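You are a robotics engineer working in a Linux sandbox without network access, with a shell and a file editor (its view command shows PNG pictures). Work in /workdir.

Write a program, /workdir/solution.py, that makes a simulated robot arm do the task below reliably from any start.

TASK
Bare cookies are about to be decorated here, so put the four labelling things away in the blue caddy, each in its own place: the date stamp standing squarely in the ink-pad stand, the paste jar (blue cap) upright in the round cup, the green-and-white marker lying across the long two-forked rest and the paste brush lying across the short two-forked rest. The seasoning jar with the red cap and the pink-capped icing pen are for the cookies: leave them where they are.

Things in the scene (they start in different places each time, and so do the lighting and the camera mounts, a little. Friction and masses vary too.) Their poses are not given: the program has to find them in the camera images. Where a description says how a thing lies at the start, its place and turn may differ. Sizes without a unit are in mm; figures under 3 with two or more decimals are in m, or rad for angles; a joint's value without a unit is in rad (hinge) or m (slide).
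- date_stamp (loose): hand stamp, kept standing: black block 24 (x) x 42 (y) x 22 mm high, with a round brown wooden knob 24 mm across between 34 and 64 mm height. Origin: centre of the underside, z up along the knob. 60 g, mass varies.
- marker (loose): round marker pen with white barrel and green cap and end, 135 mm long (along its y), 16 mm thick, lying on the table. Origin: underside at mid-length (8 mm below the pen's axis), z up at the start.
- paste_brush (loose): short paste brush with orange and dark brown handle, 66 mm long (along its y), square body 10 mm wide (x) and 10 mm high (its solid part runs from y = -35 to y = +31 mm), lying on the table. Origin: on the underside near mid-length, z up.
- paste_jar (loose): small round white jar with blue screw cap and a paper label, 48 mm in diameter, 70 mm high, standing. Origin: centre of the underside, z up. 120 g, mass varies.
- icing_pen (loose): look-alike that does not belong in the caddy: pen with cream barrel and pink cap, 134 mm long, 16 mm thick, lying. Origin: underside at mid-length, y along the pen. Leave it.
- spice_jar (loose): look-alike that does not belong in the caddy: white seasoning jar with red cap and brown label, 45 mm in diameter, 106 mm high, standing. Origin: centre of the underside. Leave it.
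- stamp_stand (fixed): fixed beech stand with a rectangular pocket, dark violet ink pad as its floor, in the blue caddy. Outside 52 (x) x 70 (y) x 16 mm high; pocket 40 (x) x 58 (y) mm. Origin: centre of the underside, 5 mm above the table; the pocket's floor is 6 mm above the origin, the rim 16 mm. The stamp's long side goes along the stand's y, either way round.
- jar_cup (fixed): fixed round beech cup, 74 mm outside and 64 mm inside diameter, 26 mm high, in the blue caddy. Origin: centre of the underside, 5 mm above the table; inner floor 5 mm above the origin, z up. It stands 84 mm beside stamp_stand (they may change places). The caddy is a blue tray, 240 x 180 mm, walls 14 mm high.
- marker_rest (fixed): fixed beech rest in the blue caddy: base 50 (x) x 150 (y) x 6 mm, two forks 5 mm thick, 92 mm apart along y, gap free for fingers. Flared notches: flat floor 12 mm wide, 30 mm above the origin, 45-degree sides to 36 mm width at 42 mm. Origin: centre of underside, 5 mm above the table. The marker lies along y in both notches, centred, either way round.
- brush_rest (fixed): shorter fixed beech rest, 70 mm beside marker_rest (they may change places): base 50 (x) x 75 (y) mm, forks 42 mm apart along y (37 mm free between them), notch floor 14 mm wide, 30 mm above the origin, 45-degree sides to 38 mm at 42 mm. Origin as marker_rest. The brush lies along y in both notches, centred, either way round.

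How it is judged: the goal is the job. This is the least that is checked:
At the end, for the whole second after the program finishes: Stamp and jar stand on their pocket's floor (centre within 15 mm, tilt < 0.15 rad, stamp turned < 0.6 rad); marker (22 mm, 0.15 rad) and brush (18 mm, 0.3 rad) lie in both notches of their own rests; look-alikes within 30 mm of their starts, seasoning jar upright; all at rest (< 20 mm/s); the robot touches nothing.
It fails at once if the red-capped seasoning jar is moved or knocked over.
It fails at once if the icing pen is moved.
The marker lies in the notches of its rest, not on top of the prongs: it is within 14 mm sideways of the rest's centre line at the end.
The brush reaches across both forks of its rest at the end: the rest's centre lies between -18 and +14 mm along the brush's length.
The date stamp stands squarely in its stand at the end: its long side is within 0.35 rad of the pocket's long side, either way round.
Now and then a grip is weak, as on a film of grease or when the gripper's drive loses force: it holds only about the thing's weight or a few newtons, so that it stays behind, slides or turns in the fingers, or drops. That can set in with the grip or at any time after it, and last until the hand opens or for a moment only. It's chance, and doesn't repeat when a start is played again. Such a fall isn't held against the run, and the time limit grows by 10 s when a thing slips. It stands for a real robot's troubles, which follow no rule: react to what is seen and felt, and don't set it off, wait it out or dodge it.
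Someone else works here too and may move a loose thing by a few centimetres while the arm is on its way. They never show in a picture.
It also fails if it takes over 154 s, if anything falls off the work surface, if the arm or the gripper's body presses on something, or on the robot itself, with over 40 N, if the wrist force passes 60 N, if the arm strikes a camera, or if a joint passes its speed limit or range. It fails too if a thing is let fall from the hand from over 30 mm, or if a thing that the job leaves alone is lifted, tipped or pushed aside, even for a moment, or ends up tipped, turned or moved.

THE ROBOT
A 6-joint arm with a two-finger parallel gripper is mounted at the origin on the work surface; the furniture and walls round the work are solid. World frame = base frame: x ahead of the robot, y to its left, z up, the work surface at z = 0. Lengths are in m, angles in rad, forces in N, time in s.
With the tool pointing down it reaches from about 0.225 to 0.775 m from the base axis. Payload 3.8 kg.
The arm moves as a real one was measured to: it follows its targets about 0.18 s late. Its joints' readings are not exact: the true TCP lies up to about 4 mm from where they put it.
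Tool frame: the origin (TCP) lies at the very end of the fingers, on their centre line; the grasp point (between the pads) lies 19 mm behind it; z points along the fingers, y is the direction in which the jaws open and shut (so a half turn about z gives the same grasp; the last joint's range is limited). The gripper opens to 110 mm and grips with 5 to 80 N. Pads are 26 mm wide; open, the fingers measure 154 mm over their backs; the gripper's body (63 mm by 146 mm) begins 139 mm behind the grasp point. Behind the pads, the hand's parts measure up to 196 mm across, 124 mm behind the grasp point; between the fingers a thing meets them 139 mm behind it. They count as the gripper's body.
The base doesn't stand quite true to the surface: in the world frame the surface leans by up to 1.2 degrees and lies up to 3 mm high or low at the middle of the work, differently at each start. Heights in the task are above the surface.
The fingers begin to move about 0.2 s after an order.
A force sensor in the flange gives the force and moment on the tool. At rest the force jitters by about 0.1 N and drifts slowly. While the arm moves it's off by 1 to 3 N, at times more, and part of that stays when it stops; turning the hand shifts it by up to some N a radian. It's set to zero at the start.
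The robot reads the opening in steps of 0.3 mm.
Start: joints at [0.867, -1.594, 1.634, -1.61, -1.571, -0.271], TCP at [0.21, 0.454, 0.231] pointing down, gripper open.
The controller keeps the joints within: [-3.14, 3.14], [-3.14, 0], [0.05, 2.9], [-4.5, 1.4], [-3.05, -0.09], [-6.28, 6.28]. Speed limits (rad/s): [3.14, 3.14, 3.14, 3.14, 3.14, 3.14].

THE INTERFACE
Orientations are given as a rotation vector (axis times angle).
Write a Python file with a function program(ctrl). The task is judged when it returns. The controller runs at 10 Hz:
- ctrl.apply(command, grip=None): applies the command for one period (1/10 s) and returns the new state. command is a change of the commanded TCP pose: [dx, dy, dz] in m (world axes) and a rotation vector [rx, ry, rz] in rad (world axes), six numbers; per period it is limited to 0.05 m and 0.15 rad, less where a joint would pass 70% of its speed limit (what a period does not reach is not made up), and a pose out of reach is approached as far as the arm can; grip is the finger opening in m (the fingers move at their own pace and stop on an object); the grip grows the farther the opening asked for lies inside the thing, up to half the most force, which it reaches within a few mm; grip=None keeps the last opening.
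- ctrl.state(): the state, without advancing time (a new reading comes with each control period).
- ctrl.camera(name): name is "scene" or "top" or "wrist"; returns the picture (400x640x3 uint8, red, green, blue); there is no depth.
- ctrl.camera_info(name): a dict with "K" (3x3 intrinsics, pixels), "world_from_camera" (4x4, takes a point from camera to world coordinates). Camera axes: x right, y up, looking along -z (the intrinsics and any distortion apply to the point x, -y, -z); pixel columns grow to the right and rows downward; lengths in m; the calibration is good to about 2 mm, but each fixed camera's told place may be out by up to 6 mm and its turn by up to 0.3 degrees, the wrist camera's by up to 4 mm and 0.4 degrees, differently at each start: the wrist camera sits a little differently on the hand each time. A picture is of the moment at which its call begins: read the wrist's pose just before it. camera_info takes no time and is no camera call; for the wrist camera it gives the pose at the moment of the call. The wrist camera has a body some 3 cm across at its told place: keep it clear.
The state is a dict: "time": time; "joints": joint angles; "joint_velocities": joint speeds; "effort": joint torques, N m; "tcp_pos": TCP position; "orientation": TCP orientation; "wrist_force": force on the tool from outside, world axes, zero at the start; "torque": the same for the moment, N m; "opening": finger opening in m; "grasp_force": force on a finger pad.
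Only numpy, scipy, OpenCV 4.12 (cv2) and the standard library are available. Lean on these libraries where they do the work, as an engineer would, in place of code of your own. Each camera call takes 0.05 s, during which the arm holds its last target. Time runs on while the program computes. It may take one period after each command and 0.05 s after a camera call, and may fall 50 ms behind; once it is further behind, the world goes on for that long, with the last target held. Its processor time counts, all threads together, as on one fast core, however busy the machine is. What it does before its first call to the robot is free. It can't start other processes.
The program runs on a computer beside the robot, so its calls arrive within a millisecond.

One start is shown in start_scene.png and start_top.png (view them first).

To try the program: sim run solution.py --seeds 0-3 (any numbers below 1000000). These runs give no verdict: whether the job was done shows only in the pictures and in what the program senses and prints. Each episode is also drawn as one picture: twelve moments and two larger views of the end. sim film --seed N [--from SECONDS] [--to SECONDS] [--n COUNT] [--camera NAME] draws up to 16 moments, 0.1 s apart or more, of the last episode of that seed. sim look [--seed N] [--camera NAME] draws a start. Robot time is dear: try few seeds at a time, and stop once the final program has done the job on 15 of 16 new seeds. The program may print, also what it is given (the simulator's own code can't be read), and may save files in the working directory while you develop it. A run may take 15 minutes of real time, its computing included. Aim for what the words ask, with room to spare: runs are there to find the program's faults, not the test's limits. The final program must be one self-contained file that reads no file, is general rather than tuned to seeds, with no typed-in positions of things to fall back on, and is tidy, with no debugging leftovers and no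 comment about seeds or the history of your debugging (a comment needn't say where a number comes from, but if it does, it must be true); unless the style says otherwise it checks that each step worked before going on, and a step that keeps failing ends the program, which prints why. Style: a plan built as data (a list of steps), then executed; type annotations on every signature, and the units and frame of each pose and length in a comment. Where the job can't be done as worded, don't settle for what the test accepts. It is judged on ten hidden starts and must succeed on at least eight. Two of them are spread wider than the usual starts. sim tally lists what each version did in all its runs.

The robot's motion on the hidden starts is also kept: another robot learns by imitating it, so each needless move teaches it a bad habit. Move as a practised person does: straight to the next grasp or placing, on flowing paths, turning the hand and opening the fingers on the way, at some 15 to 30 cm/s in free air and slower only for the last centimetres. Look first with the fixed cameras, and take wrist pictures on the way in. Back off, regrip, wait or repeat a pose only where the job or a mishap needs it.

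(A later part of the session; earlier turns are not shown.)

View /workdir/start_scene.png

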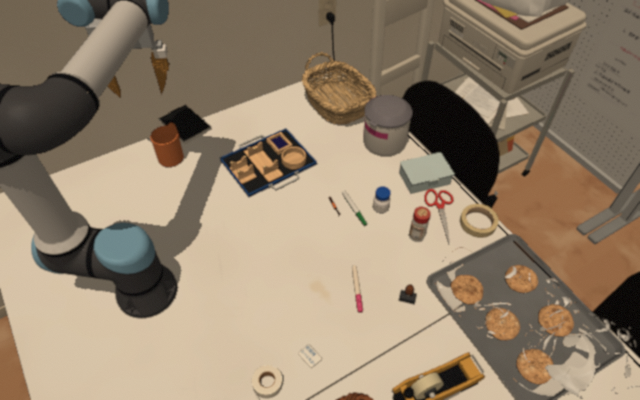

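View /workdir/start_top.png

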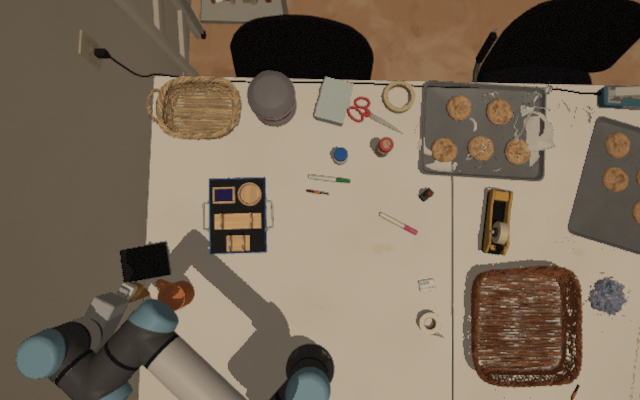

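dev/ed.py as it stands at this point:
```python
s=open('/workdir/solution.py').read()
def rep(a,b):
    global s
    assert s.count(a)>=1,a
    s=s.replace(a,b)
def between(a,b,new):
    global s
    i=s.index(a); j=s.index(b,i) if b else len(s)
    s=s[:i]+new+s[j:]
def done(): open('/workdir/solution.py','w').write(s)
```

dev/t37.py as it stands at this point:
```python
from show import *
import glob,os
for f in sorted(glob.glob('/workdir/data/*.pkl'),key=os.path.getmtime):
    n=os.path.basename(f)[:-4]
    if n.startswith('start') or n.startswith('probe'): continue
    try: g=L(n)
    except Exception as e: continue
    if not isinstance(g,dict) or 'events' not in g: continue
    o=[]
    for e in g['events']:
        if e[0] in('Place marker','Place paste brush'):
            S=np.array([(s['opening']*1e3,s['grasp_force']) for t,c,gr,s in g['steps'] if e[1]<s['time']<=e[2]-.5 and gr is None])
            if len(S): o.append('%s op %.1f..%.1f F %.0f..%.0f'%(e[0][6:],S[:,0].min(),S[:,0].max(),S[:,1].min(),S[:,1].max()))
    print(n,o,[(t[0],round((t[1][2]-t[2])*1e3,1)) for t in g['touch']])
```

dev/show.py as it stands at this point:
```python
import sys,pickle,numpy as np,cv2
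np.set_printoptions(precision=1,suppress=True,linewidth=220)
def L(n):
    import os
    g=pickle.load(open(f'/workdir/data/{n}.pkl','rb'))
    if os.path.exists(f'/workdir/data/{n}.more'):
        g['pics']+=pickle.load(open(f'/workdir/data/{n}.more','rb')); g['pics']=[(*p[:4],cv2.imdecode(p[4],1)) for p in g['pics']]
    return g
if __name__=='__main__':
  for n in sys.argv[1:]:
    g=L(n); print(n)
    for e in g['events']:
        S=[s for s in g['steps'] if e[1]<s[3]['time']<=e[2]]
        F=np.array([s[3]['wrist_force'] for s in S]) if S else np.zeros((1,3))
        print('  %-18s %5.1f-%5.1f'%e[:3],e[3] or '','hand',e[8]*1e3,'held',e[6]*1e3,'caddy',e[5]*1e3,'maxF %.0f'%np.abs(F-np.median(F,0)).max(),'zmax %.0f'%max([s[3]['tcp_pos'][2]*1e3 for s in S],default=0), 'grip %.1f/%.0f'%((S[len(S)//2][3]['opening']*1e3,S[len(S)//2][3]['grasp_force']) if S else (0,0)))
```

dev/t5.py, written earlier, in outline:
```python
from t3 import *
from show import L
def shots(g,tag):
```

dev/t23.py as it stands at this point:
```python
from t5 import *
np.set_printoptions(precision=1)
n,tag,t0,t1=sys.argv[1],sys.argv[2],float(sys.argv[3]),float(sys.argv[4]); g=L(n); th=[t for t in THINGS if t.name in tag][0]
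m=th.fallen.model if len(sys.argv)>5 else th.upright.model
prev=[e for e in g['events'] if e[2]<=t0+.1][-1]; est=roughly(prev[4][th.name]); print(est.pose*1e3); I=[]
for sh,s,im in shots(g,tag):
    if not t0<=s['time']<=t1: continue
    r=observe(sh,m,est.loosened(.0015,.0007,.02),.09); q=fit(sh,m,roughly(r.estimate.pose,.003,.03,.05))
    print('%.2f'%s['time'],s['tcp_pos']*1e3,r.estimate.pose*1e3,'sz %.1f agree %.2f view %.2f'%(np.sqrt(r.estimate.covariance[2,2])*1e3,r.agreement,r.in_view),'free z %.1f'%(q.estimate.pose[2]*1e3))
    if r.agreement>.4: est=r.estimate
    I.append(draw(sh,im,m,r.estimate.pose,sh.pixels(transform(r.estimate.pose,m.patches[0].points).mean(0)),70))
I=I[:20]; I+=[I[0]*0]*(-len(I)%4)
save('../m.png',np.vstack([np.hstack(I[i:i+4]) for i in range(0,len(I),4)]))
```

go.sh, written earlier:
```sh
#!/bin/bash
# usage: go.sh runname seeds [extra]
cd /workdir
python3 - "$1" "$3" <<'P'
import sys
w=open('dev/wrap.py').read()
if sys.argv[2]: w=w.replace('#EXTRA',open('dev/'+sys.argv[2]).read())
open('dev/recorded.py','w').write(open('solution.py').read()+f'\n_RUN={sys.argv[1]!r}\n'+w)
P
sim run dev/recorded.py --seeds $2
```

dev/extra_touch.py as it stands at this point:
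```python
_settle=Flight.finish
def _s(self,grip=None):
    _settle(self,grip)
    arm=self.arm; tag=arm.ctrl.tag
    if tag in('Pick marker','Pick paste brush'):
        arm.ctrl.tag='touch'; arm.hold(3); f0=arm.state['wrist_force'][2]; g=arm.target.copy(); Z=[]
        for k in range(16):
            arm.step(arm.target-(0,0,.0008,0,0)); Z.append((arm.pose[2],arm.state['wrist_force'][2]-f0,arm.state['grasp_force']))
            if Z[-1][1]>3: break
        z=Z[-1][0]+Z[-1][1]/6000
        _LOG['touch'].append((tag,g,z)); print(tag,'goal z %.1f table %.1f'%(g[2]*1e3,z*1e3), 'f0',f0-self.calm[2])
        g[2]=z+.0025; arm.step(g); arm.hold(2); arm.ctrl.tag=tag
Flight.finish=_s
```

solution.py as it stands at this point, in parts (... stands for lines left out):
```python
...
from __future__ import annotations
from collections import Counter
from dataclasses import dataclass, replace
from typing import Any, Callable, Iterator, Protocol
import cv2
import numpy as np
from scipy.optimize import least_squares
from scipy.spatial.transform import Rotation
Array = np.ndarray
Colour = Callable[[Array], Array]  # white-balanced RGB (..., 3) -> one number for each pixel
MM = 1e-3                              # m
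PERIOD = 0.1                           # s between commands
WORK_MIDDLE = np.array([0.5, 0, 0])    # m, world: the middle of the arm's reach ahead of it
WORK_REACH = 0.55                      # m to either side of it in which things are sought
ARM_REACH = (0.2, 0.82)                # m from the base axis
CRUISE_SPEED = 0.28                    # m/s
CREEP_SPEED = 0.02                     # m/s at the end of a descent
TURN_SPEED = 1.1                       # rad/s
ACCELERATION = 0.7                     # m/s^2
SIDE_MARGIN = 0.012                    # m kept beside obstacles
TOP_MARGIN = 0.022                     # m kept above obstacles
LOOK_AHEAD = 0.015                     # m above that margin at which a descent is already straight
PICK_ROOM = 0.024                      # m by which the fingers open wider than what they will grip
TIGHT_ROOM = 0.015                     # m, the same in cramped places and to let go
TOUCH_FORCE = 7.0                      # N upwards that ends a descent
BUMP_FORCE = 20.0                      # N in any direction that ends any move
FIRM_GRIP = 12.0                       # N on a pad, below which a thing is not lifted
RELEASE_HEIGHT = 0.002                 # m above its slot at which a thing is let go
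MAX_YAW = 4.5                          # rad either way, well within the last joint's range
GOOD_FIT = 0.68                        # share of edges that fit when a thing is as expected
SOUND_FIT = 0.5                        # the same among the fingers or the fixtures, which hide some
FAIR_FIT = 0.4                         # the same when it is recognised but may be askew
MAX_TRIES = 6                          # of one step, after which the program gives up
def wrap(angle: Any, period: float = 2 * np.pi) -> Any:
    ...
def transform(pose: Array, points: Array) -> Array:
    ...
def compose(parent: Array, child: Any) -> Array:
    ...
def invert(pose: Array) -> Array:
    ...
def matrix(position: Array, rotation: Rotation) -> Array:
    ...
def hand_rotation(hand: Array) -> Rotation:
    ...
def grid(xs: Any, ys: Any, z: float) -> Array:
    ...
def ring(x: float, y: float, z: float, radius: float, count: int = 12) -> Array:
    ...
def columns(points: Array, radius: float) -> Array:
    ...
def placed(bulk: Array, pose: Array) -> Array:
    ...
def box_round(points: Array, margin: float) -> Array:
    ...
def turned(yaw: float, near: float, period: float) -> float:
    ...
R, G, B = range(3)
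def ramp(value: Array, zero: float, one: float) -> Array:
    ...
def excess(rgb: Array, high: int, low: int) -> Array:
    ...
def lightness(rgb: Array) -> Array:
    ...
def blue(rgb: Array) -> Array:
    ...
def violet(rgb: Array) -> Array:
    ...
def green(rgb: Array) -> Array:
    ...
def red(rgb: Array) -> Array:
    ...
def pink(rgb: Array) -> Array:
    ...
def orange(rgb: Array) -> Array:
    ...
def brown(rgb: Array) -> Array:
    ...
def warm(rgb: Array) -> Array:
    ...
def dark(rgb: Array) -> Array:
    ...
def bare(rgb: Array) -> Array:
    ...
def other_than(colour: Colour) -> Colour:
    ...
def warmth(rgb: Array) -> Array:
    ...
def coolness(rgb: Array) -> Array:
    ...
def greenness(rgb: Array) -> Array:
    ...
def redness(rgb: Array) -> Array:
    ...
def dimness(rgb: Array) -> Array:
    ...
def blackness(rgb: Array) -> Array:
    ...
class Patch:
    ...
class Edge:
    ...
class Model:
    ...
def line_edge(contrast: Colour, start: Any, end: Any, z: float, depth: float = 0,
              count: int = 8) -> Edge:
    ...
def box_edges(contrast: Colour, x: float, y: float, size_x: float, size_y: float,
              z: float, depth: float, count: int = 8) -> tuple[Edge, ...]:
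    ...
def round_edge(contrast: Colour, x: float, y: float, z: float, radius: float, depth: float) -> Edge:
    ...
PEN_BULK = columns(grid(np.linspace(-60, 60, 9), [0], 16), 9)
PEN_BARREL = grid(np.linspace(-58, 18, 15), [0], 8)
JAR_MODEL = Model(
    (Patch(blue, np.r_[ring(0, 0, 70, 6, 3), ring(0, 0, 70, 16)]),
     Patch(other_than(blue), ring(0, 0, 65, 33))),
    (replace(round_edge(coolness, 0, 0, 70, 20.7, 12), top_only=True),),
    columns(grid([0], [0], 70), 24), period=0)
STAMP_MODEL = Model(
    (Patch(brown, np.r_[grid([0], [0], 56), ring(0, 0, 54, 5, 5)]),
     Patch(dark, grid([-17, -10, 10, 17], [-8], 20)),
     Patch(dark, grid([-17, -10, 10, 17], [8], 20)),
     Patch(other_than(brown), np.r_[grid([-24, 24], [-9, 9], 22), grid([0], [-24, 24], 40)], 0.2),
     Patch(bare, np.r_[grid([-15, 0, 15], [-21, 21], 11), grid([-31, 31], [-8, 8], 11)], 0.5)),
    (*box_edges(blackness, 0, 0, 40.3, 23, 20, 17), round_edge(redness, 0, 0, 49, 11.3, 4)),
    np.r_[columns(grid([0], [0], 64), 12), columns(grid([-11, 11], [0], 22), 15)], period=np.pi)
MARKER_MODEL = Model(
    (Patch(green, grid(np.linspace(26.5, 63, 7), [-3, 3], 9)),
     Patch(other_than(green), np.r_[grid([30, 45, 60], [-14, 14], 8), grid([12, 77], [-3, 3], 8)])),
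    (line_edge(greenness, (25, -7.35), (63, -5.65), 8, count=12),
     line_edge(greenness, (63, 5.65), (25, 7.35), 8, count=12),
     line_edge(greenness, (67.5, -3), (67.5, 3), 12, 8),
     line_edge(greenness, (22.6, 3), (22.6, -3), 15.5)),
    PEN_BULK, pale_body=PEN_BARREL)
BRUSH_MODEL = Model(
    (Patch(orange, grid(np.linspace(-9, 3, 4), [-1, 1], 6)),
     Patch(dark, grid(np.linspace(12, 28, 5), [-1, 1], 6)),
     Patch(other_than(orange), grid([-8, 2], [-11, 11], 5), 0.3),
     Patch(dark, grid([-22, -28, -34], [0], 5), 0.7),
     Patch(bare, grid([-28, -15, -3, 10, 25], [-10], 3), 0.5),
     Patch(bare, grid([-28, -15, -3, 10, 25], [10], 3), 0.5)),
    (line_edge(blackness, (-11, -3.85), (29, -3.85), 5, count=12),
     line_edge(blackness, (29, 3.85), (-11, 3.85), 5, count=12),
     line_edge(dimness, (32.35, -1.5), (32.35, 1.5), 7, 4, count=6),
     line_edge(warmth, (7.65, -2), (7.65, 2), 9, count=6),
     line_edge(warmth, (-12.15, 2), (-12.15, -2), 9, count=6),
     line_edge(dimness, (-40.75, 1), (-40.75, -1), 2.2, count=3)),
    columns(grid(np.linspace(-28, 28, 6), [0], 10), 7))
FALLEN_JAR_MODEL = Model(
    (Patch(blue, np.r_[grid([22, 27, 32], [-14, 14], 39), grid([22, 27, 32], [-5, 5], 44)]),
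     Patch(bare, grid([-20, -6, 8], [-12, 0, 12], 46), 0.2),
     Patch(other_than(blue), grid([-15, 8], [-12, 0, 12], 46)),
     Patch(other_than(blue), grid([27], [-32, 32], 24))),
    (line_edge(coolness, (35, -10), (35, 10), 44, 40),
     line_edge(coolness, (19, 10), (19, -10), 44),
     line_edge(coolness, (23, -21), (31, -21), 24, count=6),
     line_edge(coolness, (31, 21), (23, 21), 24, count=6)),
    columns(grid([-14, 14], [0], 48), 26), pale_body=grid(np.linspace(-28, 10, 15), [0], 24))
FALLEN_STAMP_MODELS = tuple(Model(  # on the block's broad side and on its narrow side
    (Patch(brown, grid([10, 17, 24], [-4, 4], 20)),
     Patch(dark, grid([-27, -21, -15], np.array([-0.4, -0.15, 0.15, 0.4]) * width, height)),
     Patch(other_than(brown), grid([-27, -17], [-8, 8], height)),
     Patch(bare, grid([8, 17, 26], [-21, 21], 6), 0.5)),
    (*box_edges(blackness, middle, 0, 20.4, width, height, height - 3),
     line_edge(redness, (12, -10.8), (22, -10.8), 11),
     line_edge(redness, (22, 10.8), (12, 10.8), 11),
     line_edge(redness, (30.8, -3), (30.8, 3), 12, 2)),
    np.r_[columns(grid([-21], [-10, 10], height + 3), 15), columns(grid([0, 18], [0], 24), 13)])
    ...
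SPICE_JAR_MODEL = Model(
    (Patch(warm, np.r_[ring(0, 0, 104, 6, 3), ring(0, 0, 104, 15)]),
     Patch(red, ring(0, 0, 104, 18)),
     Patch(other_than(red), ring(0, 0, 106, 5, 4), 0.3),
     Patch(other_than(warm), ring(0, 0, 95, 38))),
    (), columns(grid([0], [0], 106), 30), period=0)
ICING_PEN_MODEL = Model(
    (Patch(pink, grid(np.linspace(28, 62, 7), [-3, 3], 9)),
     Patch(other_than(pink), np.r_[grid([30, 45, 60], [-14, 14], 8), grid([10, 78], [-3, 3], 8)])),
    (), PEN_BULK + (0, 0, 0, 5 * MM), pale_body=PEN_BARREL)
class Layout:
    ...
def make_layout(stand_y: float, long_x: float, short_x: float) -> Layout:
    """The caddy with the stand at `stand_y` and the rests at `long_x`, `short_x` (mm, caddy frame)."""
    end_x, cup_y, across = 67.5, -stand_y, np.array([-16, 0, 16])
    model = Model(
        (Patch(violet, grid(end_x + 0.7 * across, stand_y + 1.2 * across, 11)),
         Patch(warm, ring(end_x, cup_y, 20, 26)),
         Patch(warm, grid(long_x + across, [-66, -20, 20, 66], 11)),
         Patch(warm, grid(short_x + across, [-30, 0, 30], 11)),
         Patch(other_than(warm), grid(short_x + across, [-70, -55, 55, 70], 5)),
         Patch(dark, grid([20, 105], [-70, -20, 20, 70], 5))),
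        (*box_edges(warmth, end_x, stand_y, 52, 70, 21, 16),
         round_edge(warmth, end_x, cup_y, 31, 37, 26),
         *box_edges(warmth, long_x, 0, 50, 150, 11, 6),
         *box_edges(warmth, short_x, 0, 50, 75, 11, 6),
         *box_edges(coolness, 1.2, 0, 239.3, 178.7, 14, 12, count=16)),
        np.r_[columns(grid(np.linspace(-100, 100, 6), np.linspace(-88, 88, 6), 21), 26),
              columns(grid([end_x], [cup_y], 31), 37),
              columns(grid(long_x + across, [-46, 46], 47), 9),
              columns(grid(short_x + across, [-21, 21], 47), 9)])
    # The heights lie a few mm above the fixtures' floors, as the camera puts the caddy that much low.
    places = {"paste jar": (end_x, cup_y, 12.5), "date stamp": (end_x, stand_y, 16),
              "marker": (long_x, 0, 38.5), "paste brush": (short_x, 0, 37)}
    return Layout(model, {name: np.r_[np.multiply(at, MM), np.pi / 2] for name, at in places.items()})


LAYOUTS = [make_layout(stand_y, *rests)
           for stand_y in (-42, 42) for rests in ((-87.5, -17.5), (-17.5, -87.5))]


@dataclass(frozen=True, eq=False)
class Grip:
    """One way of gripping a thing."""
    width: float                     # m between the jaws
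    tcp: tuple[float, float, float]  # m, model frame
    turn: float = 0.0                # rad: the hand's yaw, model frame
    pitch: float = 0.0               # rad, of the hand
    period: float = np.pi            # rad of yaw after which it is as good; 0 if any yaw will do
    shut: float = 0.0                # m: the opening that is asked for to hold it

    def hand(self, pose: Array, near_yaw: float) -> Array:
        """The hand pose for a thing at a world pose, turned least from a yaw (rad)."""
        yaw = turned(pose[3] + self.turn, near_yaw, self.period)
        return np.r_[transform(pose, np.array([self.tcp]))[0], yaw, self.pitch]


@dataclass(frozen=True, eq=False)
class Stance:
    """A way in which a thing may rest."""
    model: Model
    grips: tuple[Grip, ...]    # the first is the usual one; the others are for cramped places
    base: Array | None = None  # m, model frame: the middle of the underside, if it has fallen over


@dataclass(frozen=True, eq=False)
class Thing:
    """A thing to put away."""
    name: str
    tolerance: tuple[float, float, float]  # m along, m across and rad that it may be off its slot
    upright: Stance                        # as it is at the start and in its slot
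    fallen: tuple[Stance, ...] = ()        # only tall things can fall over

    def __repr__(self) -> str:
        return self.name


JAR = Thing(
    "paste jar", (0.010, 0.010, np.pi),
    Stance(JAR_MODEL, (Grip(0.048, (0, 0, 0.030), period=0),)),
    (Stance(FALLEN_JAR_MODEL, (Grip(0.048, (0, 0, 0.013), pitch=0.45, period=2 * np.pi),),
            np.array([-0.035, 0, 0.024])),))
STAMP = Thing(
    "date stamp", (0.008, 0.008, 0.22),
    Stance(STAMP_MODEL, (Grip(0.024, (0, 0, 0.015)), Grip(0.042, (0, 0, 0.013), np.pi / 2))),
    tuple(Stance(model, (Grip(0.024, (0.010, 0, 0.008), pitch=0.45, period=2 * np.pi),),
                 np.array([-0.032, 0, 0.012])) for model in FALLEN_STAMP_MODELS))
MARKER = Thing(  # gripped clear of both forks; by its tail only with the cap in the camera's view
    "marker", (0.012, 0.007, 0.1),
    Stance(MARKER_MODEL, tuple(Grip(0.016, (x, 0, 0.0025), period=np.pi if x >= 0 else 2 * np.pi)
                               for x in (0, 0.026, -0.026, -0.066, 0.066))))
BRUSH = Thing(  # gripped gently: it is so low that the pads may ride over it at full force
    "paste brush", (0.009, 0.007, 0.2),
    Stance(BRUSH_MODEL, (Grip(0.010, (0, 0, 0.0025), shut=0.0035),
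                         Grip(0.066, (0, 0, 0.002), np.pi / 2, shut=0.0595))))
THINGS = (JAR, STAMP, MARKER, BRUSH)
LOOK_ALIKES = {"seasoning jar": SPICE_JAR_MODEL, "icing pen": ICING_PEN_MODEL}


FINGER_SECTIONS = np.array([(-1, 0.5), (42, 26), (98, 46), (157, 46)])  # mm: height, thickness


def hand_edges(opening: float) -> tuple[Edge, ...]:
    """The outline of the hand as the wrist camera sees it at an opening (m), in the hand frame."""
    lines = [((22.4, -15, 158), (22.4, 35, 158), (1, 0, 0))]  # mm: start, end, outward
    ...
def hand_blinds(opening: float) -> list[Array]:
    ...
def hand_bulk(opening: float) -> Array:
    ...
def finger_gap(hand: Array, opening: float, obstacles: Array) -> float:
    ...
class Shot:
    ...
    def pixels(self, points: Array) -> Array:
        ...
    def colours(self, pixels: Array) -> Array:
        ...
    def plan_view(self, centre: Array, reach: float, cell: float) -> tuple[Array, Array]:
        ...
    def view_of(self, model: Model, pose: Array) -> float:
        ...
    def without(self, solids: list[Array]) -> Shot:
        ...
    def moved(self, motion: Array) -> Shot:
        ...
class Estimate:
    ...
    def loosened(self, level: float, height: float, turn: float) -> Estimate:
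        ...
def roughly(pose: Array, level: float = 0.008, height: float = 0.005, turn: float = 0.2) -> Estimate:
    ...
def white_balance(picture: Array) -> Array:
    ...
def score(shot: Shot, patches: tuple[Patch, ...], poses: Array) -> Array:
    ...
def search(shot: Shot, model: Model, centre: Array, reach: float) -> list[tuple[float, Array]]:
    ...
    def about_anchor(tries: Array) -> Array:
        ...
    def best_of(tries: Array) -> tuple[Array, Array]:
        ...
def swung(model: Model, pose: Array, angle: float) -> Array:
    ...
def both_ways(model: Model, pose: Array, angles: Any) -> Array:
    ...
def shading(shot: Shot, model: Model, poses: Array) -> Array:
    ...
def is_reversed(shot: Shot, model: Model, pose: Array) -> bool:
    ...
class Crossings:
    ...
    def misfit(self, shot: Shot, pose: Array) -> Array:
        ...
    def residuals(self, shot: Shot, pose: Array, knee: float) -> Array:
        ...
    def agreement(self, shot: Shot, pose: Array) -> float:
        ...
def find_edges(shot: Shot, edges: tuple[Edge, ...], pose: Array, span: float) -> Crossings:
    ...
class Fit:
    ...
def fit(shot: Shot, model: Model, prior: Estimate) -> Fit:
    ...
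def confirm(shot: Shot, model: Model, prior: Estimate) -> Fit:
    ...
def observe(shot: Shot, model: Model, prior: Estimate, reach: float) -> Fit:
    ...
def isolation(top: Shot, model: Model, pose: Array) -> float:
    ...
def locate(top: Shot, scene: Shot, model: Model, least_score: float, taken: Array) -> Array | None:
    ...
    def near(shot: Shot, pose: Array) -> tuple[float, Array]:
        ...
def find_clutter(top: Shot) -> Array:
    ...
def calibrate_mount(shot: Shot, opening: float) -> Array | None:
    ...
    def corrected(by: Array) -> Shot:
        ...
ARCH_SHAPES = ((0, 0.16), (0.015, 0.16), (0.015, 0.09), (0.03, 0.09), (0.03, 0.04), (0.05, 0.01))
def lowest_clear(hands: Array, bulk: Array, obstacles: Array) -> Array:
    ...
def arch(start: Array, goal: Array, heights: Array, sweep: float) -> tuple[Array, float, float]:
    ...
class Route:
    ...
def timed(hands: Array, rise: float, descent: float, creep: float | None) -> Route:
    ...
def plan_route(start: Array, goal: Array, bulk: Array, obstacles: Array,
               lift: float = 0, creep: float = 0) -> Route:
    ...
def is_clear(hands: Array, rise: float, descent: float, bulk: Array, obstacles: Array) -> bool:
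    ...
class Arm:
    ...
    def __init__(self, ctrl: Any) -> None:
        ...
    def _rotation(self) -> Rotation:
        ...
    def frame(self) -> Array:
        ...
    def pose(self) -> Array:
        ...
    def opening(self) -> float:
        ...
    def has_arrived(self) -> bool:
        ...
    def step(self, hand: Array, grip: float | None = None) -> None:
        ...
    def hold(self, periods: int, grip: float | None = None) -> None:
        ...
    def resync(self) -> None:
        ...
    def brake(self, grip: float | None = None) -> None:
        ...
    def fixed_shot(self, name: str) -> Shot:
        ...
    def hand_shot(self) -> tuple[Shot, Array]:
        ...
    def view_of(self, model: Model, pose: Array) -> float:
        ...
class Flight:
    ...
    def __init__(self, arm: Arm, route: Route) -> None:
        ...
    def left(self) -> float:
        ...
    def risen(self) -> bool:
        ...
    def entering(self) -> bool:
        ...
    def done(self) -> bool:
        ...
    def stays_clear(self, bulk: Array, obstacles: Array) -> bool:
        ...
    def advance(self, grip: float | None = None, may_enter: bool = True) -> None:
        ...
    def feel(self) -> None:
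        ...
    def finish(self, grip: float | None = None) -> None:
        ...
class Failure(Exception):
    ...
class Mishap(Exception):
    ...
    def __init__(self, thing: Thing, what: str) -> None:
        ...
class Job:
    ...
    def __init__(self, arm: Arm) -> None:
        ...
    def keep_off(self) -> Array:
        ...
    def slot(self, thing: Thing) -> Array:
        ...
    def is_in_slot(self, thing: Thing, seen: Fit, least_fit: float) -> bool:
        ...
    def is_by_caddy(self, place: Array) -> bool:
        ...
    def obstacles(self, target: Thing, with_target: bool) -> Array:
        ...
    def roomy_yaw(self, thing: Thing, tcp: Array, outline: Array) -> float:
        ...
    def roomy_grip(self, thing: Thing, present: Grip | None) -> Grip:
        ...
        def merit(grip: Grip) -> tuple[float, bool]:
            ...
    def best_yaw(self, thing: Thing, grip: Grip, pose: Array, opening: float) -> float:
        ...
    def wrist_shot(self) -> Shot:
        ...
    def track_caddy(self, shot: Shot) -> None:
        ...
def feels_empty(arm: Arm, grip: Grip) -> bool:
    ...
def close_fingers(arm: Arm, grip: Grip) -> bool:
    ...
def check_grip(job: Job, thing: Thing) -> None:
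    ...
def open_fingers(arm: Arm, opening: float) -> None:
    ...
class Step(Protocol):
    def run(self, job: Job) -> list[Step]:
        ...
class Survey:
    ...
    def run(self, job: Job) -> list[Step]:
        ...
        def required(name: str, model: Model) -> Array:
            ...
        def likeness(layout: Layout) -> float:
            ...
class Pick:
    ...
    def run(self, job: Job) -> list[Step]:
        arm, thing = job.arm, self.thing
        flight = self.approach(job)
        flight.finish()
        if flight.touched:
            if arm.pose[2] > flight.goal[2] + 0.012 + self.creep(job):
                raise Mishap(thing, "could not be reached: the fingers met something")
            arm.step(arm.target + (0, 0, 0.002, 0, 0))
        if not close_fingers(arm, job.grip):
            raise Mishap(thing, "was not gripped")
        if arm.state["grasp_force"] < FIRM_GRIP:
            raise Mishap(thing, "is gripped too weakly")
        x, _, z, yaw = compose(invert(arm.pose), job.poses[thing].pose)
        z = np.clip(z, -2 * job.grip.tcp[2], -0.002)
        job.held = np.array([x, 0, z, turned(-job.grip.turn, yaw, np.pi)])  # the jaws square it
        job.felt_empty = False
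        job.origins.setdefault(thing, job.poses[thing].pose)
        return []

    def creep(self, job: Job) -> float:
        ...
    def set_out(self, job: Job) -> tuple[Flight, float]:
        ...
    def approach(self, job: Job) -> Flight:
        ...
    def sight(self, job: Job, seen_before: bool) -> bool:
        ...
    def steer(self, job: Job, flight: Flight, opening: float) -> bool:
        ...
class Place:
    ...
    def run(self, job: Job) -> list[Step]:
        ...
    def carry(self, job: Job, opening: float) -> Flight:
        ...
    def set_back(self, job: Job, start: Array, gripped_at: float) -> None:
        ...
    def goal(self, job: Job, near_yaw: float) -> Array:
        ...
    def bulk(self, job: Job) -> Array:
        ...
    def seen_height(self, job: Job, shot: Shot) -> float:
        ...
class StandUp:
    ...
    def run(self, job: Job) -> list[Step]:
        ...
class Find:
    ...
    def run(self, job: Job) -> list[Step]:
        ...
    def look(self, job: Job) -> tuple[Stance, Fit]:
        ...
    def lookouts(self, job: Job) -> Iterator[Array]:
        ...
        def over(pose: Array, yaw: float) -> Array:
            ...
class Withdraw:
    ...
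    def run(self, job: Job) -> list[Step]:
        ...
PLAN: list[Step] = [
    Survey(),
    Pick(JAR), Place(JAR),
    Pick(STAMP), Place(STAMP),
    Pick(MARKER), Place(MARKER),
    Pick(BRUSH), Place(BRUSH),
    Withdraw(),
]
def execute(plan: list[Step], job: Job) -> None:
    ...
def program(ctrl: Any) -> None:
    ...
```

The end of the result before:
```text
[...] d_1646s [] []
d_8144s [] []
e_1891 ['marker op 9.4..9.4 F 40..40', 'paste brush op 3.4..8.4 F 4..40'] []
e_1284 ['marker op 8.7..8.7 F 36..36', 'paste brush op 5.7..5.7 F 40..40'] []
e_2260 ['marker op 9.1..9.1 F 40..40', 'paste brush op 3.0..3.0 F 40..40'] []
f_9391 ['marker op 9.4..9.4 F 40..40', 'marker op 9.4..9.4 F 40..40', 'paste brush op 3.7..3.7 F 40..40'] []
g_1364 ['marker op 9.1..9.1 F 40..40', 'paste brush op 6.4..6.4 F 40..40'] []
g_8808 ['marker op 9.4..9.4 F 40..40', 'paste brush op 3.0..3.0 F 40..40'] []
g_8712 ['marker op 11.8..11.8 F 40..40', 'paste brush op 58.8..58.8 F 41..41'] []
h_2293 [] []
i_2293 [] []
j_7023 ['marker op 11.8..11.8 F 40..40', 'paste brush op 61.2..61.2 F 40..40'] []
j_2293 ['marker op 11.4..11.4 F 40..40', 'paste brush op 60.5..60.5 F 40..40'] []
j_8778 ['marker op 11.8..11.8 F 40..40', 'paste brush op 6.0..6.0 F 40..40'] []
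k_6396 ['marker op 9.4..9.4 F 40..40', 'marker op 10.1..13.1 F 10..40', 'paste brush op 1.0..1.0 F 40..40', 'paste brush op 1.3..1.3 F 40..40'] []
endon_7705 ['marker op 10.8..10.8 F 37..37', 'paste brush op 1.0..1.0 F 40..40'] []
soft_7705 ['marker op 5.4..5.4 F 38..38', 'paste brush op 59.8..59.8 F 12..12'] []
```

```bash
cd /workdir/dev; sed 's/g\[2\]=z+.0025; //' extra_touch.py > extra_touch2.py; cat > e26.py <<'E'
from ed import *
rep("shut=0.0595","shut=0.058")
rep("Grip(0.010, (0, 0, 0.0025), shut=0.0035)","Grip(0.010, (0, 0, 0.0015))")
rep("Grip(0.066, (0, 0, 0.002),","Grip(0.066, (0, 0, 0.001),")
rep("Grip(0.016, (x, 0, 0.0025)","Grip(0.016, (x, 0, 0.0015)")
done()
E
python3 e26.py; cd ..; dev/go.sh touch 106 extra_touch2.py; cd dev; python3 t37.py | tail -1; python3 show.py touch_7705
```

```text
seed 106: ran (38.64 s, 0.69 s of it while the program computed)
  peaks (forces smoothed over 0.04 s; joint_speed as a share of its limit): {'wrist_N': 13.12, 'joint_speed': 0.45}
  printed:
    Pick marker goal z 4.6 table -0.1 f0 0.2748202678786166
    Pick paste brush goal z 3.0 table -1.3 f0 0.36466491316204896
    All four things are in their places.
    log touch_7705
seed 106 drawn, picture: /workdir/pics/film_64_106.png
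1 run
touch_7705 ['marker op 11.8..11.8 F 40..40', 'paste brush op 60.1..60.1 F 40..40'] [('Pick marker', np.float64(4.7)), ('Pick paste brush', np.float64(4.3))]
touch_7705
  Survey               0.0-  0.0  hand [ 209.7  453.9  231.1 1138.    -0. ] held [0. 0. 0. 0.] caddy [534.2 344.8   1.  -15.4] maxF 0 zmax 0 grip 0.0/0
  Pick paste jar       0.0-  5.4  hand [ 561.7 -245.8   28.6 1792.5    0. ] held [    0.      0.    -30.1 -3141.6] caddy [534.2 344.8   1.  -15.4] maxF 2 zmax 231 grip 71.9/0
  Place paste jar      5.4-  9.6  hand [ 600.2  303.5   45.8 2447.    -0.1] held [    0.      0.    -30.1 -3141.6] caddy [533.9 347.6   1.4 -28.3] maxF 2 zmax 158 grip 43.3/40
  Pick date stamp      9.6- 13.8  hand [ 558.6 -130.9   17.6  958.6   -0. ] held [  0.1   0.  -15.    0. ] caddy [533.9 347.6   1.4 -28.3] maxF 3 zmax 146 grip 48.0/0
  Place date stamp    13.8- 17.8  hand [ 601.9  387.3   34.3 1546.2   -0.1] held [  0.1   0.  -15.    0. ] caddy [533.1 347.3   2.2 -25.8] maxF 10 zmax 143 grip 19.2/42
  Pick marker         17.8- 23.1  hand [515.1  71.6   4.6 293.2  -0.1] held [-0.  0. -2.  0.] caddy [533.1 347.3   2.2 -25.8] maxF 10 zmax 135 grip 40.0/0
  Place marker        23.1- 26.3  hand [ 516.8  346.8   44.2 1543.7    0. ] held [-0.  0. -2.  0.] caddy [534.3 346.3   1.7 -27.1] maxF 2 zmax 110 grip 11.8/40
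  Pick paste brush    26.3- 32.2  hand [ 587.8  -50.8    3.  4020.4   -0. ] held [   -0.      0.     -2.  -1570.8] caddy [534.3 346.3   1.7 -27.1] maxF 5 zmax 158 grip 90.0/0
  Place paste brush   32.2- 36.1  hand [ 446.4  347.4   43.  3112.8   -0. ] held [   -0.      0.     -2.  -1570.8] caddy [533.6 345.    1.5 -29.4] maxF 3 zmax 160 grip 60.1/40
  Withdraw            36.1- 37.0  hand [ 446.6  347.5  131.1 3112.8    0.5] held [   -0.      0.     -2.  -1570.8] caddy [533.6 345.    1.5 -29.4] maxF 2 zmax 131 grip 81.0/0
```

```bash
cd /workdir/dev; cat t3.py | head -30; cat > t38.py <<'E'
from t5 import *
np.set_printoptions(precision=2,linewidth=220)
import solution as S
for n in 'a_2552 a_8223 a_2962 b_8355 b_6011 b_9764 b_8257 touch_7705'.split():
    g=L(n)
    t,nm,s,i,im=[p for p in g['pics'] if p[1]=='wrist'][0]
    a=Arm(C(dict(state=s,wrist=im,wrist_info=i))); w=a.fixed_shot('wrist').moved(np.linalg.inv(a.frame))
    mount=calibrate_mount(w,a.opening); d=np.linalg.inv(w.camera)@mount
    sh=replace(w,camera=mount); f=find_edges(sh,hand_edges(a.opening),np.zeros(4),2); r=f.misfit(sh,np.zeros(4)); r[f.weights==0]=np.nan
    g['events'][0]=(*g['events'][0][:9],mount)
    out=[]
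    for tag,_,z in g['touch']:
        th=[t for t in THINGS if t.name in tag][0]; e=[e for e in g['events'] if e[0]==tag][0]
        est=roughly(np.r_[e[4][th.name][:2],0,e[4][th.name][3]])
        for s_,st,im_ in shots(g,tag):
            q=observe(s_,th.upright.model,est.loosened(.0015,.0007,.02),.09)
            if q.agreement>.68: est=q.estimate
        out.append((est.pose[2]-z)*1e3)
    print(n,'err',np.array(out),'f %.1f'%i['K'][0,0],'corr',d[:3,3]*1e3,Rotation.from_matrix(d[:3,:3]).as_rotvec()*1e3,'mount',mount[:3,3]*1e3,'res',np.nanmean(r.reshape(-1,8),1))
E
python3 t38.py 2>&1 | grep -v Warn
```

```text
import sys; sys.path.insert(0,'/workdir')
from solution import *
import util,time,pickle
from util import load,save
np.set_printoptions(precision=1,suppress=True,linewidth=200)
class C:
    def __init__(s,d): s.d=d
    def state(s): return s.d['state']
    def camera(s,n): return s.d[n]
    def camera_info(s,n): return s.d[n+'_info']
cv2.setNumThreads(1)
if __name__=='__main__':
  for k in range(20):
    d=load(k); j=Job(Arm(C(d))); t=time.process_time(); Survey().run(j); t=time.process_time()-t
    top,scene=j.arm.fixed_shot('top'),j.arm.fixed_shot('scene')
    print(k,'%.2f'%t,LAYOUTS.index(j.layout),j.caddy.pose*1e3,[('%.2f'%locate(top,scene,m)[0],p[:2]*1e3) for m,p in j.look_alikes.items()],['%.2f'%v for v,_ in search(top,SPICE_JAR_MODEL,WORK_MIDDLE,.55)],'jar yaw %.2f'%j.best_yaw(JAR,j.poses[JAR].pose,.072))
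  d=load(0); j=Job(Arm(C(d))); Survey().run(j)
  log,pics=pickle.load(open('../data/probe1.pkl','rb'))
  M=dict(caddy=(j.layout.model,j.caddy),stamp=(STAMP_MODEL,j.poses[STAMP]),jar=(JAR_MODEL,j.poses[JAR]),marker=(MARKER_MODEL,j.poses[MARKER]),brush=(BRUSH_MODEL,j.poses[BRUSH]))
  for k,(tag,s,i,im) in enumerate(pics):
    n=tag.split('_')[0]
    if n not in M or 'lift' in tag or 'grip' in tag: continue
    j.arm.ctrl=C(dict(state=s,wrist=im,wrist_info=i)); t=time.process_time(); sh=j.arm.wrist_shot()
    m,e=M[n]; o=observe(sh,m,e,.09); t=time.process_time()-t
    if o is None: print(k,tag,'none %.0fms'%(t*1e3)); continue
    r=fit(sh,m,replace(e,pose=o.pose))
    print(k,tag,s['tcp_pos']*1e3,o.pose*1e3,np.sqrt(np.diag(o.covariance))*1e3,'%.2f %.2f %.2f %.0fms'%(r.in_view,r.agreement,score(sh,m,o.pose),t*1e3))
    if k==21: save('../m.png',np.clip(np.where(np.isnan(sh.rgb),im*.7+(60,0,60),im),0,255).astype(np.uint8))
a_2552 err [-0.36  1.52] f 409.7 corr [ 0.56 -0.42 -1.39] [ 1.79 -2.56 -0.32] mount [ 65.39 -12.38 220.09] res [-0.01  0.04 -0.06  0.06  0.02  0.03  0.06  0.01  0.06]
a_8223 err [0.65 0.1 ] f 409.7 corr [ 1.01 -2.38  3.34] [ 2.24 -0.4  -3.09] mount [ 64.42 -12.83 225.11] res [-0.05  0.02  0.   -0.04 -0.06  0.09 -0.03 -0.03  0.09]
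a_2962 err [0.97 0.31] f 409.7 corr [0.69 2.28 1.33] [0.18 2.21 3.72] mount [ 68.57 -12.5  222.22] res [ 0.01  0.08 -0.14 -0.04 -0.01 -0.09  0.05  0.01  0.01]
b_8355 err [-0.55  0.79] f 409.7 corr [-0.38  0.22 -2.62] [ 2.05 -1.38 -1.29] mount [ 65.78 -11.43 218.76] res [-0.01  0.    0.05  0.06  0.05  0.04  0.06  0.03  0.09]
b_6011 err [1.4  0.07] f 409.7 corr [ 2.4  -0.63 -0.54] [ 4.04  1.59 -2.39] mount [ 65.36 -14.22 220.96] res [-0.02  0.06  0.06 -0.02 -0.04  0.04  0.03  0.08  0.21]
b_9764 err [-0.94 -0.09] f 409.7 corr [ 0.04 -3.9   1.1 ] [1.32 0.13 2.79] mount [ 62.47 -11.85 223.22] res [-0.05  0.09  0.04  0.01  0.1   0.02  0.11 -0.02  0.05]
b_8257 err [1.13 0.48] f 409.7 corr [ 2.56  0.54 -0.5 ] [1.41 2.17 4.23] mount [ 66.5  -14.38 220.78] res [-0.01  0.05  0.12 -0.05  0.1  -0.05  0.09  0.06  0.07]
touch_7705 err [3.26 3.27] f 409.7 corr [ 0.11 -0.02 -0.83] [-2.52 -3.41  1.  ] mount [ 65.9  -11.92 220.56] res [ 0.04 -0.06 -0.16  0.1  -0.   -0.04 -0.12  0.01 -0.18]
```

```bash
cd /workdir/dev; cat > t39.py <<'E'
from t5 import *
np.set_printoptions(precision=2,linewidth=220)
for n in 'a_2962 b_9764 touch_7705'.split():
    g=L(n); m0=None
    for t,nm,s,i,im in [p for p in g['pics'] if p[1]=='wrist']:
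        if s['grasp_force']>1 or not t.startswith(('Survey','Pick m','Pick paste b')): continue
        a=Arm(C(dict(state=s,wrist=im,wrist_info=i))); w=a.fixed_shot('wrist').moved(np.linalg.inv(a.frame))
        m=calibrate_mount(w,a.opening)
        if m0 is None: m0=m
        sh=replace(w,camera=m0); f=find_edges(sh,hand_edges(a.opening),np.zeros(4),2); r=f.misfit(sh,np.zeros(4)); r[f.weights==0]=np.nan
        print(n,t,'%.1f op %.1f z %.0f'%(s['time'],a.opening*1e3,s['tcp_pos'][2]*1e3),None if m is None else m[:3,3]*1e3,np.nanmean(r.reshape(-1,8),1))
E
python3 t39.py 2>&1 | grep -v -i Warn;  python3 t23.py touch_7705 'Pick marker' 17 24
```

View /workdir/m.png

```text
a_2962 Survey  0.1 op 110.5 z 231 [ 68.57 -12.5  222.22] [ 0.01  0.08 -0.14 -0.04 -0.01 -0.09  0.05  0.01  0.01]
a_2962 Pick marker 17.9 op 40.0 z 134 [ 69.69 -12.81 223.43] [-0.25 -0.15 -0.26 -0.61  0.01 -0.34 -0.31 -0.68  0.1 ]
a_2962 Pick marker 18.3 op 40.0 z 130 [ 69.19 -12.75 224.6 ] [-0.34 -0.17 -0.31 -0.73 -0.   -0.35 -0.3  -0.67  0.11]
a_2962 Pick marker 18.6 op 40.0 z 112 [ 69.66 -12.81 223.31] [-0.08 -0.16 -0.25 -0.57 -0.   -0.33 -0.3  -0.66  0.1 ]
a_2962 Pick marker 19.0 op 40.0 z 55 [ 69.68 -12.78 223.38] [-0.33 -0.15 -0.28 -0.64 -0.01 -0.34 -0.3  -0.68  0.11]
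a_2962 Pick marker 19.3 op 40.0 z 14 [ 69.76 -12.78 223.44] [-0.34 -0.16 -0.25 -0.69 -0.   -0.35 -0.4  -0.7   0.11]
a_2962 Pick paste brush 26.1 op 33.9 z 89 [ 69.38 -12.8  226.67] [-0.3  -0.37 -0.56 -0.65  0.16 -1.09 -1.36 -0.59 -0.35]
a_2962 Pick paste brush 26.4 op 33.9 z 103 [ 69.03 -12.69 226.49] [-0.26 -0.59 -0.34 -0.71 -0.08 -0.46 -0.43 -0.78  0.02]
a_2962 Pick paste brush 26.8 op 33.9 z 98 [ 69.75 -12.62 223.45] [-0.19 -0.24 -0.22 -0.5   0.05 -0.32 -0.32 -0.77  0.04]
a_2962 Pick paste brush 27.1 op 33.9 z 87 [ 69.79 -12.69 223.4 ] [ 0.01 -0.2  -0.2  -0.56  0.02 -0.38 -0.46 -0.75  0.04]
a_2962 Pick paste brush 27.5 op 33.9 z 61 [ 69.51 -12.57 223.17] [-0.05 -0.19 -0.21 -0.57  0.03  0.1  -0.45 -0.81 -0.02]
a_2962 Pick paste brush 27.8 op 33.9 z 26 [ 69.82 -12.71 223.4 ] [ 0.   -0.18 -0.23 -0.59  0.03 -0.42 -0.42 -0.74 -0.06]
a_2962 Pick paste brush 28.5 op 33.9 z 25 [ 69.79 -12.72 223.41] [-0.12 -0.17 -0.21 -0.55  0.03 -0.44 -0.41 -0.72 -0.05]
a_2962 Pick paste brush 28.8 op 33.9 z 36 [ 69.8  -12.75 223.46] [-0.31 -0.17 -0.21 -0.54  0.03 -0.45 -0.47 -0.73 -0.03]
a_2962 Pick paste brush 29.2 op 33.9 z 11 [ 69.81 -12.7  223.4 ] [-0.03 -0.17 -0.21 -0.55  0.02 -0.42 -0.45 -0.71 -0.08]
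a_2962 Pick paste brush 29.8 op 33.9 z 11 [ 69.84 -12.69 223.43] [-0.08 -0.18 -0.22 -0.54  0.03 -0.41 -0.42 -0.74 -0.08]
a_2962 Pick paste brush 30.2 op 33.9 z 36 [ 69.78 -12.74 223.44] [-0.28 -0.18 -0.23 -0.57  0.03 -0.43 -0.5  -0.66 -0.02]
a_2962 Pick paste brush 30.5 op 33.9 z 16 [ 69.86 -12.71 223.46] [-0.09 -0.18 -0.22 -0.55  0.04 -0.47 -0.43 -0.71 -0.07]
b_9764 Survey  0.1 op 110.5 z 231 [ 62.47 -11.85 223.22] [-0.05  0.09  0.04  0.01  0.1   0.02  0.11 -0.02  0.05]
b_9764 Pick marker 21.6 op 40.0 z 116 [ 63.76 -11.91 224.69] [-0.02 -0.23 -0.2  -0.4   0.13 -0.33 -0.37 -0.75  0.07]
b_9764 Pick marker 21.9 op 40.0 z 74 [ 63.83 -11.9  224.81] [-0.11 -0.23 -0.2  -0.4   0.12 -0.37 -0.42 -0.83  0.05]
b_9764 Pick marker 22.2 op 40.0 z 28 [ 63.86 -11.9  224.85] [-0.2  -0.49 -0.21 -0.41  0.08 -0.31 -0.41 -0.83  0.04]
b_9764 Pick marker 22.6 op 40.0 z 9 [ 64.01 -11.93 224.98] [-0.13 -0.41 -0.2  -0.4  -0.   -0.49 -0.41 -0.8   0.01]
b_9764 Pick paste brush 29.9 op 33.9 z 73 [ 63.84 -12.04 224.85] [-0.23 -0.06 -0.2  -0.4   0.16 -0.62 -0.29 -0.69  0.18]
b_9764 Pick paste brush 30.2 op 33.9 z 31 [ 63.74 -12.03 224.76] [-0.18 -0.07 -0.2  -0.42  0.08 -0.28 -0.32 -0.7   0.12]
b_9764 Pick paste brush 30.6 op 33.9 z 5 [ 63.82 -12.05 224.83] [-0.19 -0.17 -0.2  -0.41 -0.03 -0.34 -0.32 -0.68  0.12]
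touch_7705 Survey  0.1 op 110.5 z 231 [ 65.9  -11.92 220.56] [ 0.04 -0.06 -0.16  0.1  -0.   -0.04 -0.12  0.01 -0.18]
touch_7705 Pick marker 19.7 op 40.0 z 113 [ 67.51 -12.17 222.19] [-0.08 -0.59 -0.65 -0.71 -0.04 -0.53 -0.54 -0.81 -0.09]
touch_7705 Pick marker 20.0 op 40.0 z 76 [ 67.53 -12.21 222.21] [-0.17 -0.53 -0.75 -0.73 -0.1  -0.53 -0.54 -0.81 -0.09]
touch_7705 Pick marker 20.4 op 40.0 z 38 [ 67.49 -12.21 222.14] [-0.07 -0.53 -0.71 -0.73 -0.13 -0.52 -0.53 -0.81 -0.09]
touch_7705 Pick marker 20.7 op 40.0 z 17 [ 67.51 -12.21 222.17] [-0.08 -0.52 -0.58 -0.75 -0.1  -0.51 -0.53 -0.81 -0.09]
touch_7705 Pick paste brush 28.4 op 90.0 z 158 [ 66.23 -11.96 220.93] [-0.04 -0.3  -0.34 -0.15 -0.01 -0.4  -0.29 -0.31 -0.16]
touch_7705 Pick paste brush 28.8 op 90.0 z 158 [ 66.38 -11.82 221.1 ] [-0.11 -0.29 -0.35 -0.14 -0.   -0.18 -0.57 -0.62 -0.15]
touch_7705 Pick paste brush 29.1 op 90.0 z 141 [ 66.3  -11.86 220.96] [ 0.05 -0.27 -0.34 -0.14  0.01 -0.16 -0.28 -0.37 -0.18]
touch_7705 Pick paste brush 29.5 op 90.0 z 76 [ 66.21 -11.95 220.89] [ 0.   -0.28 -0.3  -0.12  0.02 -0.15 -0.26 -0.21 -0.15]
touch_7705 Pick paste brush 29.8 op 90.0 z 30 [ 66.22 -11.93 220.91] [-0.05 -0.31 -0.32 -0.12 -0.01 -0.15 -0.24 -0.24 -0.14]
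touch_7705 Pick paste brush 30.2 op 90.0 z 12 [ 66.2  -11.92 220.93] [-0.2  -0.28 -0.32 -0.12 -0.01 -0.17 -0.24 -0.22 -0.14]
[513.8  66.2   0.  319.1]
19.68 [536.1 143.9 113.5] [514.   68.3  -0.2 336.2] sz 5.0 agree 1.00 view 0.57 free z -0.3
20.02 [518.3  80.4  76.4] [514.7  70.9   0.3 297.1] sz 3.2 agree 1.00 view 1.00 free z 0.4
20.38 [514.7  70.2  38. ] [515.   71.4   2.8 296.2] sz 1.6 agree 1.00 view 1.00 free z 3.9
20.73 [514.9  71.1  17.4] [515.1  71.6   3.2 292.8] sz 1.0 agree 1.00 view 1.00 free z 3.4
```

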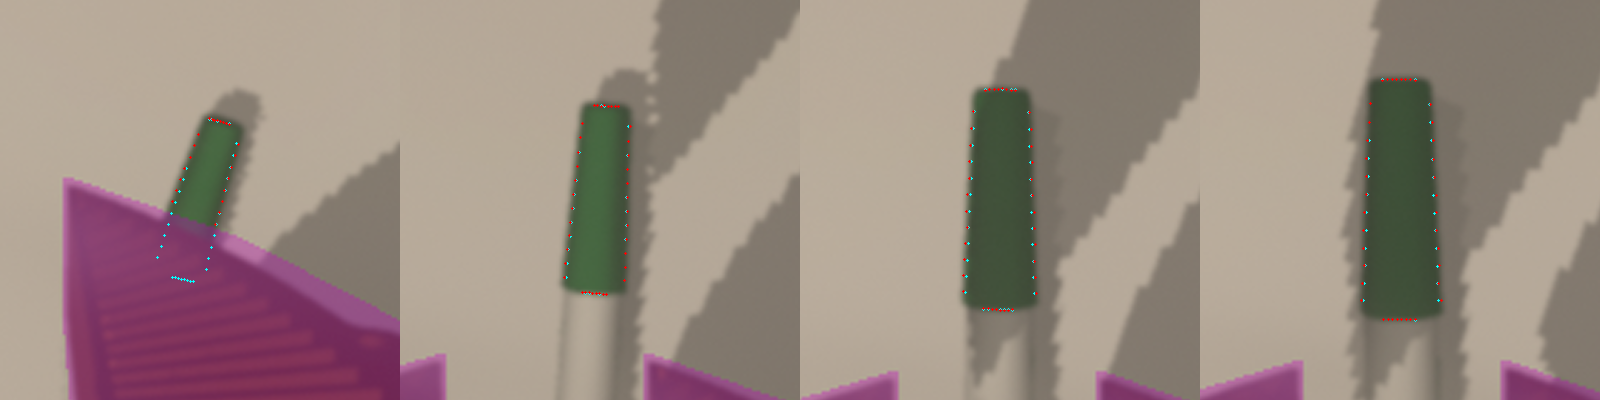

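```bash
cd /workdir/dev; cat > e27.py <<'E'
from ed import *
rep("Grip(0.016, (x, 0, 0.0015)","Grip(0.016, (x, 0, 0.001)")
between("BRUSH = Thing(","THINGS = ",'''BRUSH = Thing(  # not squeezed hard by its ends: it is so low that a pad may ride over it
    "paste brush", (0.009, 0.007, 0.2),
    Stance(BRUSH_MODEL, (Grip(0.010, (0, 0, 0.001)), Grip(0.066, (0, 0, 0.001), np.pi / 2, shut=0.058))))
''')
rep('''        if arm.state["grasp_force"] < FIRM_GRIP:
''','''        if arm.state["grasp_force"] < FIRM_GRIP and arm.opening > job.grip.shut + MM:
''')
rep("# N on a pad, below which a thing is not lifted","# N on a pad: fingers that stall at less grip too weakly")
rep("ICING_PEN_MODEL}\n\n\nFINGER_SECTIONS","ICING_PEN_MODEL}\n\nFINGER_SECTIONS")
done()
E
python3 e27.py; cd ..; python3 -m pyflakes solution.py; awk 'length>104' solution.py; diff dev/sol_v15.py solution.py
```

```text
    Stance(BRUSH_MODEL, (Grip(0.010, (0, 0, 0.001)), Grip(0.066, (0, 0, 0.001), np.pi / 2, shut=0.058))))
47c47
< FIRM_GRIP = 12.0                       # N on a pad, below which a thing is not lifted
---
> FIRM_GRIP = 12.0                       # N on a pad: fingers that stall at less grip too weakly
395a396
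>     shut: float = 0.0                # m: the opening that is asked for to hold it
435c436
<     Stance(MARKER_MODEL, tuple(Grip(0.016, (x, 0, 0.0025), period=np.pi if x >= 0 else 2 * np.pi)
---
>     Stance(MARKER_MODEL, tuple(Grip(0.016, (x, 0, 0.001), period=np.pi if x >= 0 else 2 * np.pi)
437c438
< BRUSH = Thing(
---
> BRUSH = Thing(  # not squeezed hard by its ends: it is so low that a pad may ride over it
439c440
<     Stance(BRUSH_MODEL, (Grip(0.010, (0, 0, 0.0025)), Grip(0.066, (0, 0, 0.0025), np.pi / 2))))
---
>     Stance(BRUSH_MODEL, (Grip(0.010, (0, 0, 0.001)), Grip(0.066, (0, 0, 0.001), np.pi / 2, shut=0.058))))
443d443
< 
1078c1078
<         self.held_opening = 0.0                # m, as read when it was gripped
---
>         self.felt_empty = False                # whether the last reading of the fingers said so
1165,1166c1165,1171
< def close_fingers(arm: Arm, width: float) -> bool:
<     """Shut the fingers; gives whether they stopped on something of about this width (m)."""
---
> def feels_empty(arm: Arm, grip: Grip) -> bool:
>     """Whether the fingers have closed well past a grip's width without meeting anything."""
>     return arm.opening < (grip.width + grip.shut) / 2 and arm.state["grasp_force"] < 2
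> 
> 
> def close_fingers(arm: Arm, grip: Grip) -> bool:
>     """Close the fingers; gives whether they stopped on something of about the grip's width."""
1170c1175
<         arm.hold(1, 0.0)
---
>         arm.hold(1, grip.shut)
1174c1179
<     return max(0.002, width - 0.014) < arm.opening < width + 0.005  # the pads give by some mm
---
>     return not feels_empty(arm, grip) and -0.014 < arm.opening - grip.width < 0.005  # the pads give
1178,1179c1183,1185
<     """Raise a Mishap if the fingers have shut, and note where the thing will have come down."""
<     if job.arm.opening < 0.5 * job.held_opening and job.arm.state["grasp_force"] < 2:
---
>     """Raise a Mishap if the fingers feel empty twice running, and note where the thing will be."""
>     before, job.felt_empty = job.felt_empty, feels_empty(job.arm, job.grip)
>     if before and job.felt_empty:
1248c1254
<         if not close_fingers(arm, job.grip.width):
---
>         if not close_fingers(arm, job.grip):
1250c1256
<         if arm.state["grasp_force"] < FIRM_GRIP:
---
>         if arm.state["grasp_force"] < FIRM_GRIP and arm.opening > job.grip.shut + MM:
1255c1261
<         job.held_opening = arm.opening
---
>         job.felt_empty = False
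```

```bash
cd /workdir/dev; cat > e28.py <<'E'
from ed import *
rep("Grip(0.010, (0, 0, 0.001)), Grip(0.066,","Grip(0.010, (0, 0, 0.001)),\n                         Grip(0.066,")
done()
E
python3 e28.py; cd ..; python3 -m pyflakes solution.py; awk 'length>104' solution.py; sim run solution.py --seeds 108-111
```

```text
seed 108: ran (33.77 s, 0.53 s of it while the program computed)
  peaks (forces smoothed over 0.04 s; joint_speed as a share of its limit): {'wrist_N': 13.4, 'joint_speed': 0.5}; upsets: ['date_stamp was moved 27 mm at 2.6 s']
  printed:
    All four things are in their places.
seed 109: ran (35.48 s, 0.57 s of it while the program computed)
  peaks (forces smoothed over 0.04 s; joint_speed as a share of its limit): {'wrist_N': 3.12, 'joint_speed': 0.51}
  printed:
    All four things are in their places.
seed 110: ran (33.47 s, 0.53 s of it while the program computed)
  peaks (forces smoothed over 0.04 s; joint_speed as a share of its limit): {'wrist_N': 6.17, 'joint_speed': 0.49}
  printed:
    All four things are in their places.
seed 111: ran (33.2 s, 0.5 s of it while the program computed)
  peaks (forces smoothed over 0.04 s; joint_speed as a share of its limit): {'wrist_N': 2.68, 'joint_speed': 0.26}
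  printed:
    All four things are in their places.
seed 108 drawn, picture: /workdir/pics/film_68_108.png
seed 109 drawn, picture: /workdir/pics/film_68_109.png
seed 110 drawn, picture: /workdir/pics/film_68_110.png
seed 111 drawn, picture: /workdir/pics/film_68_111.png
4 run
```

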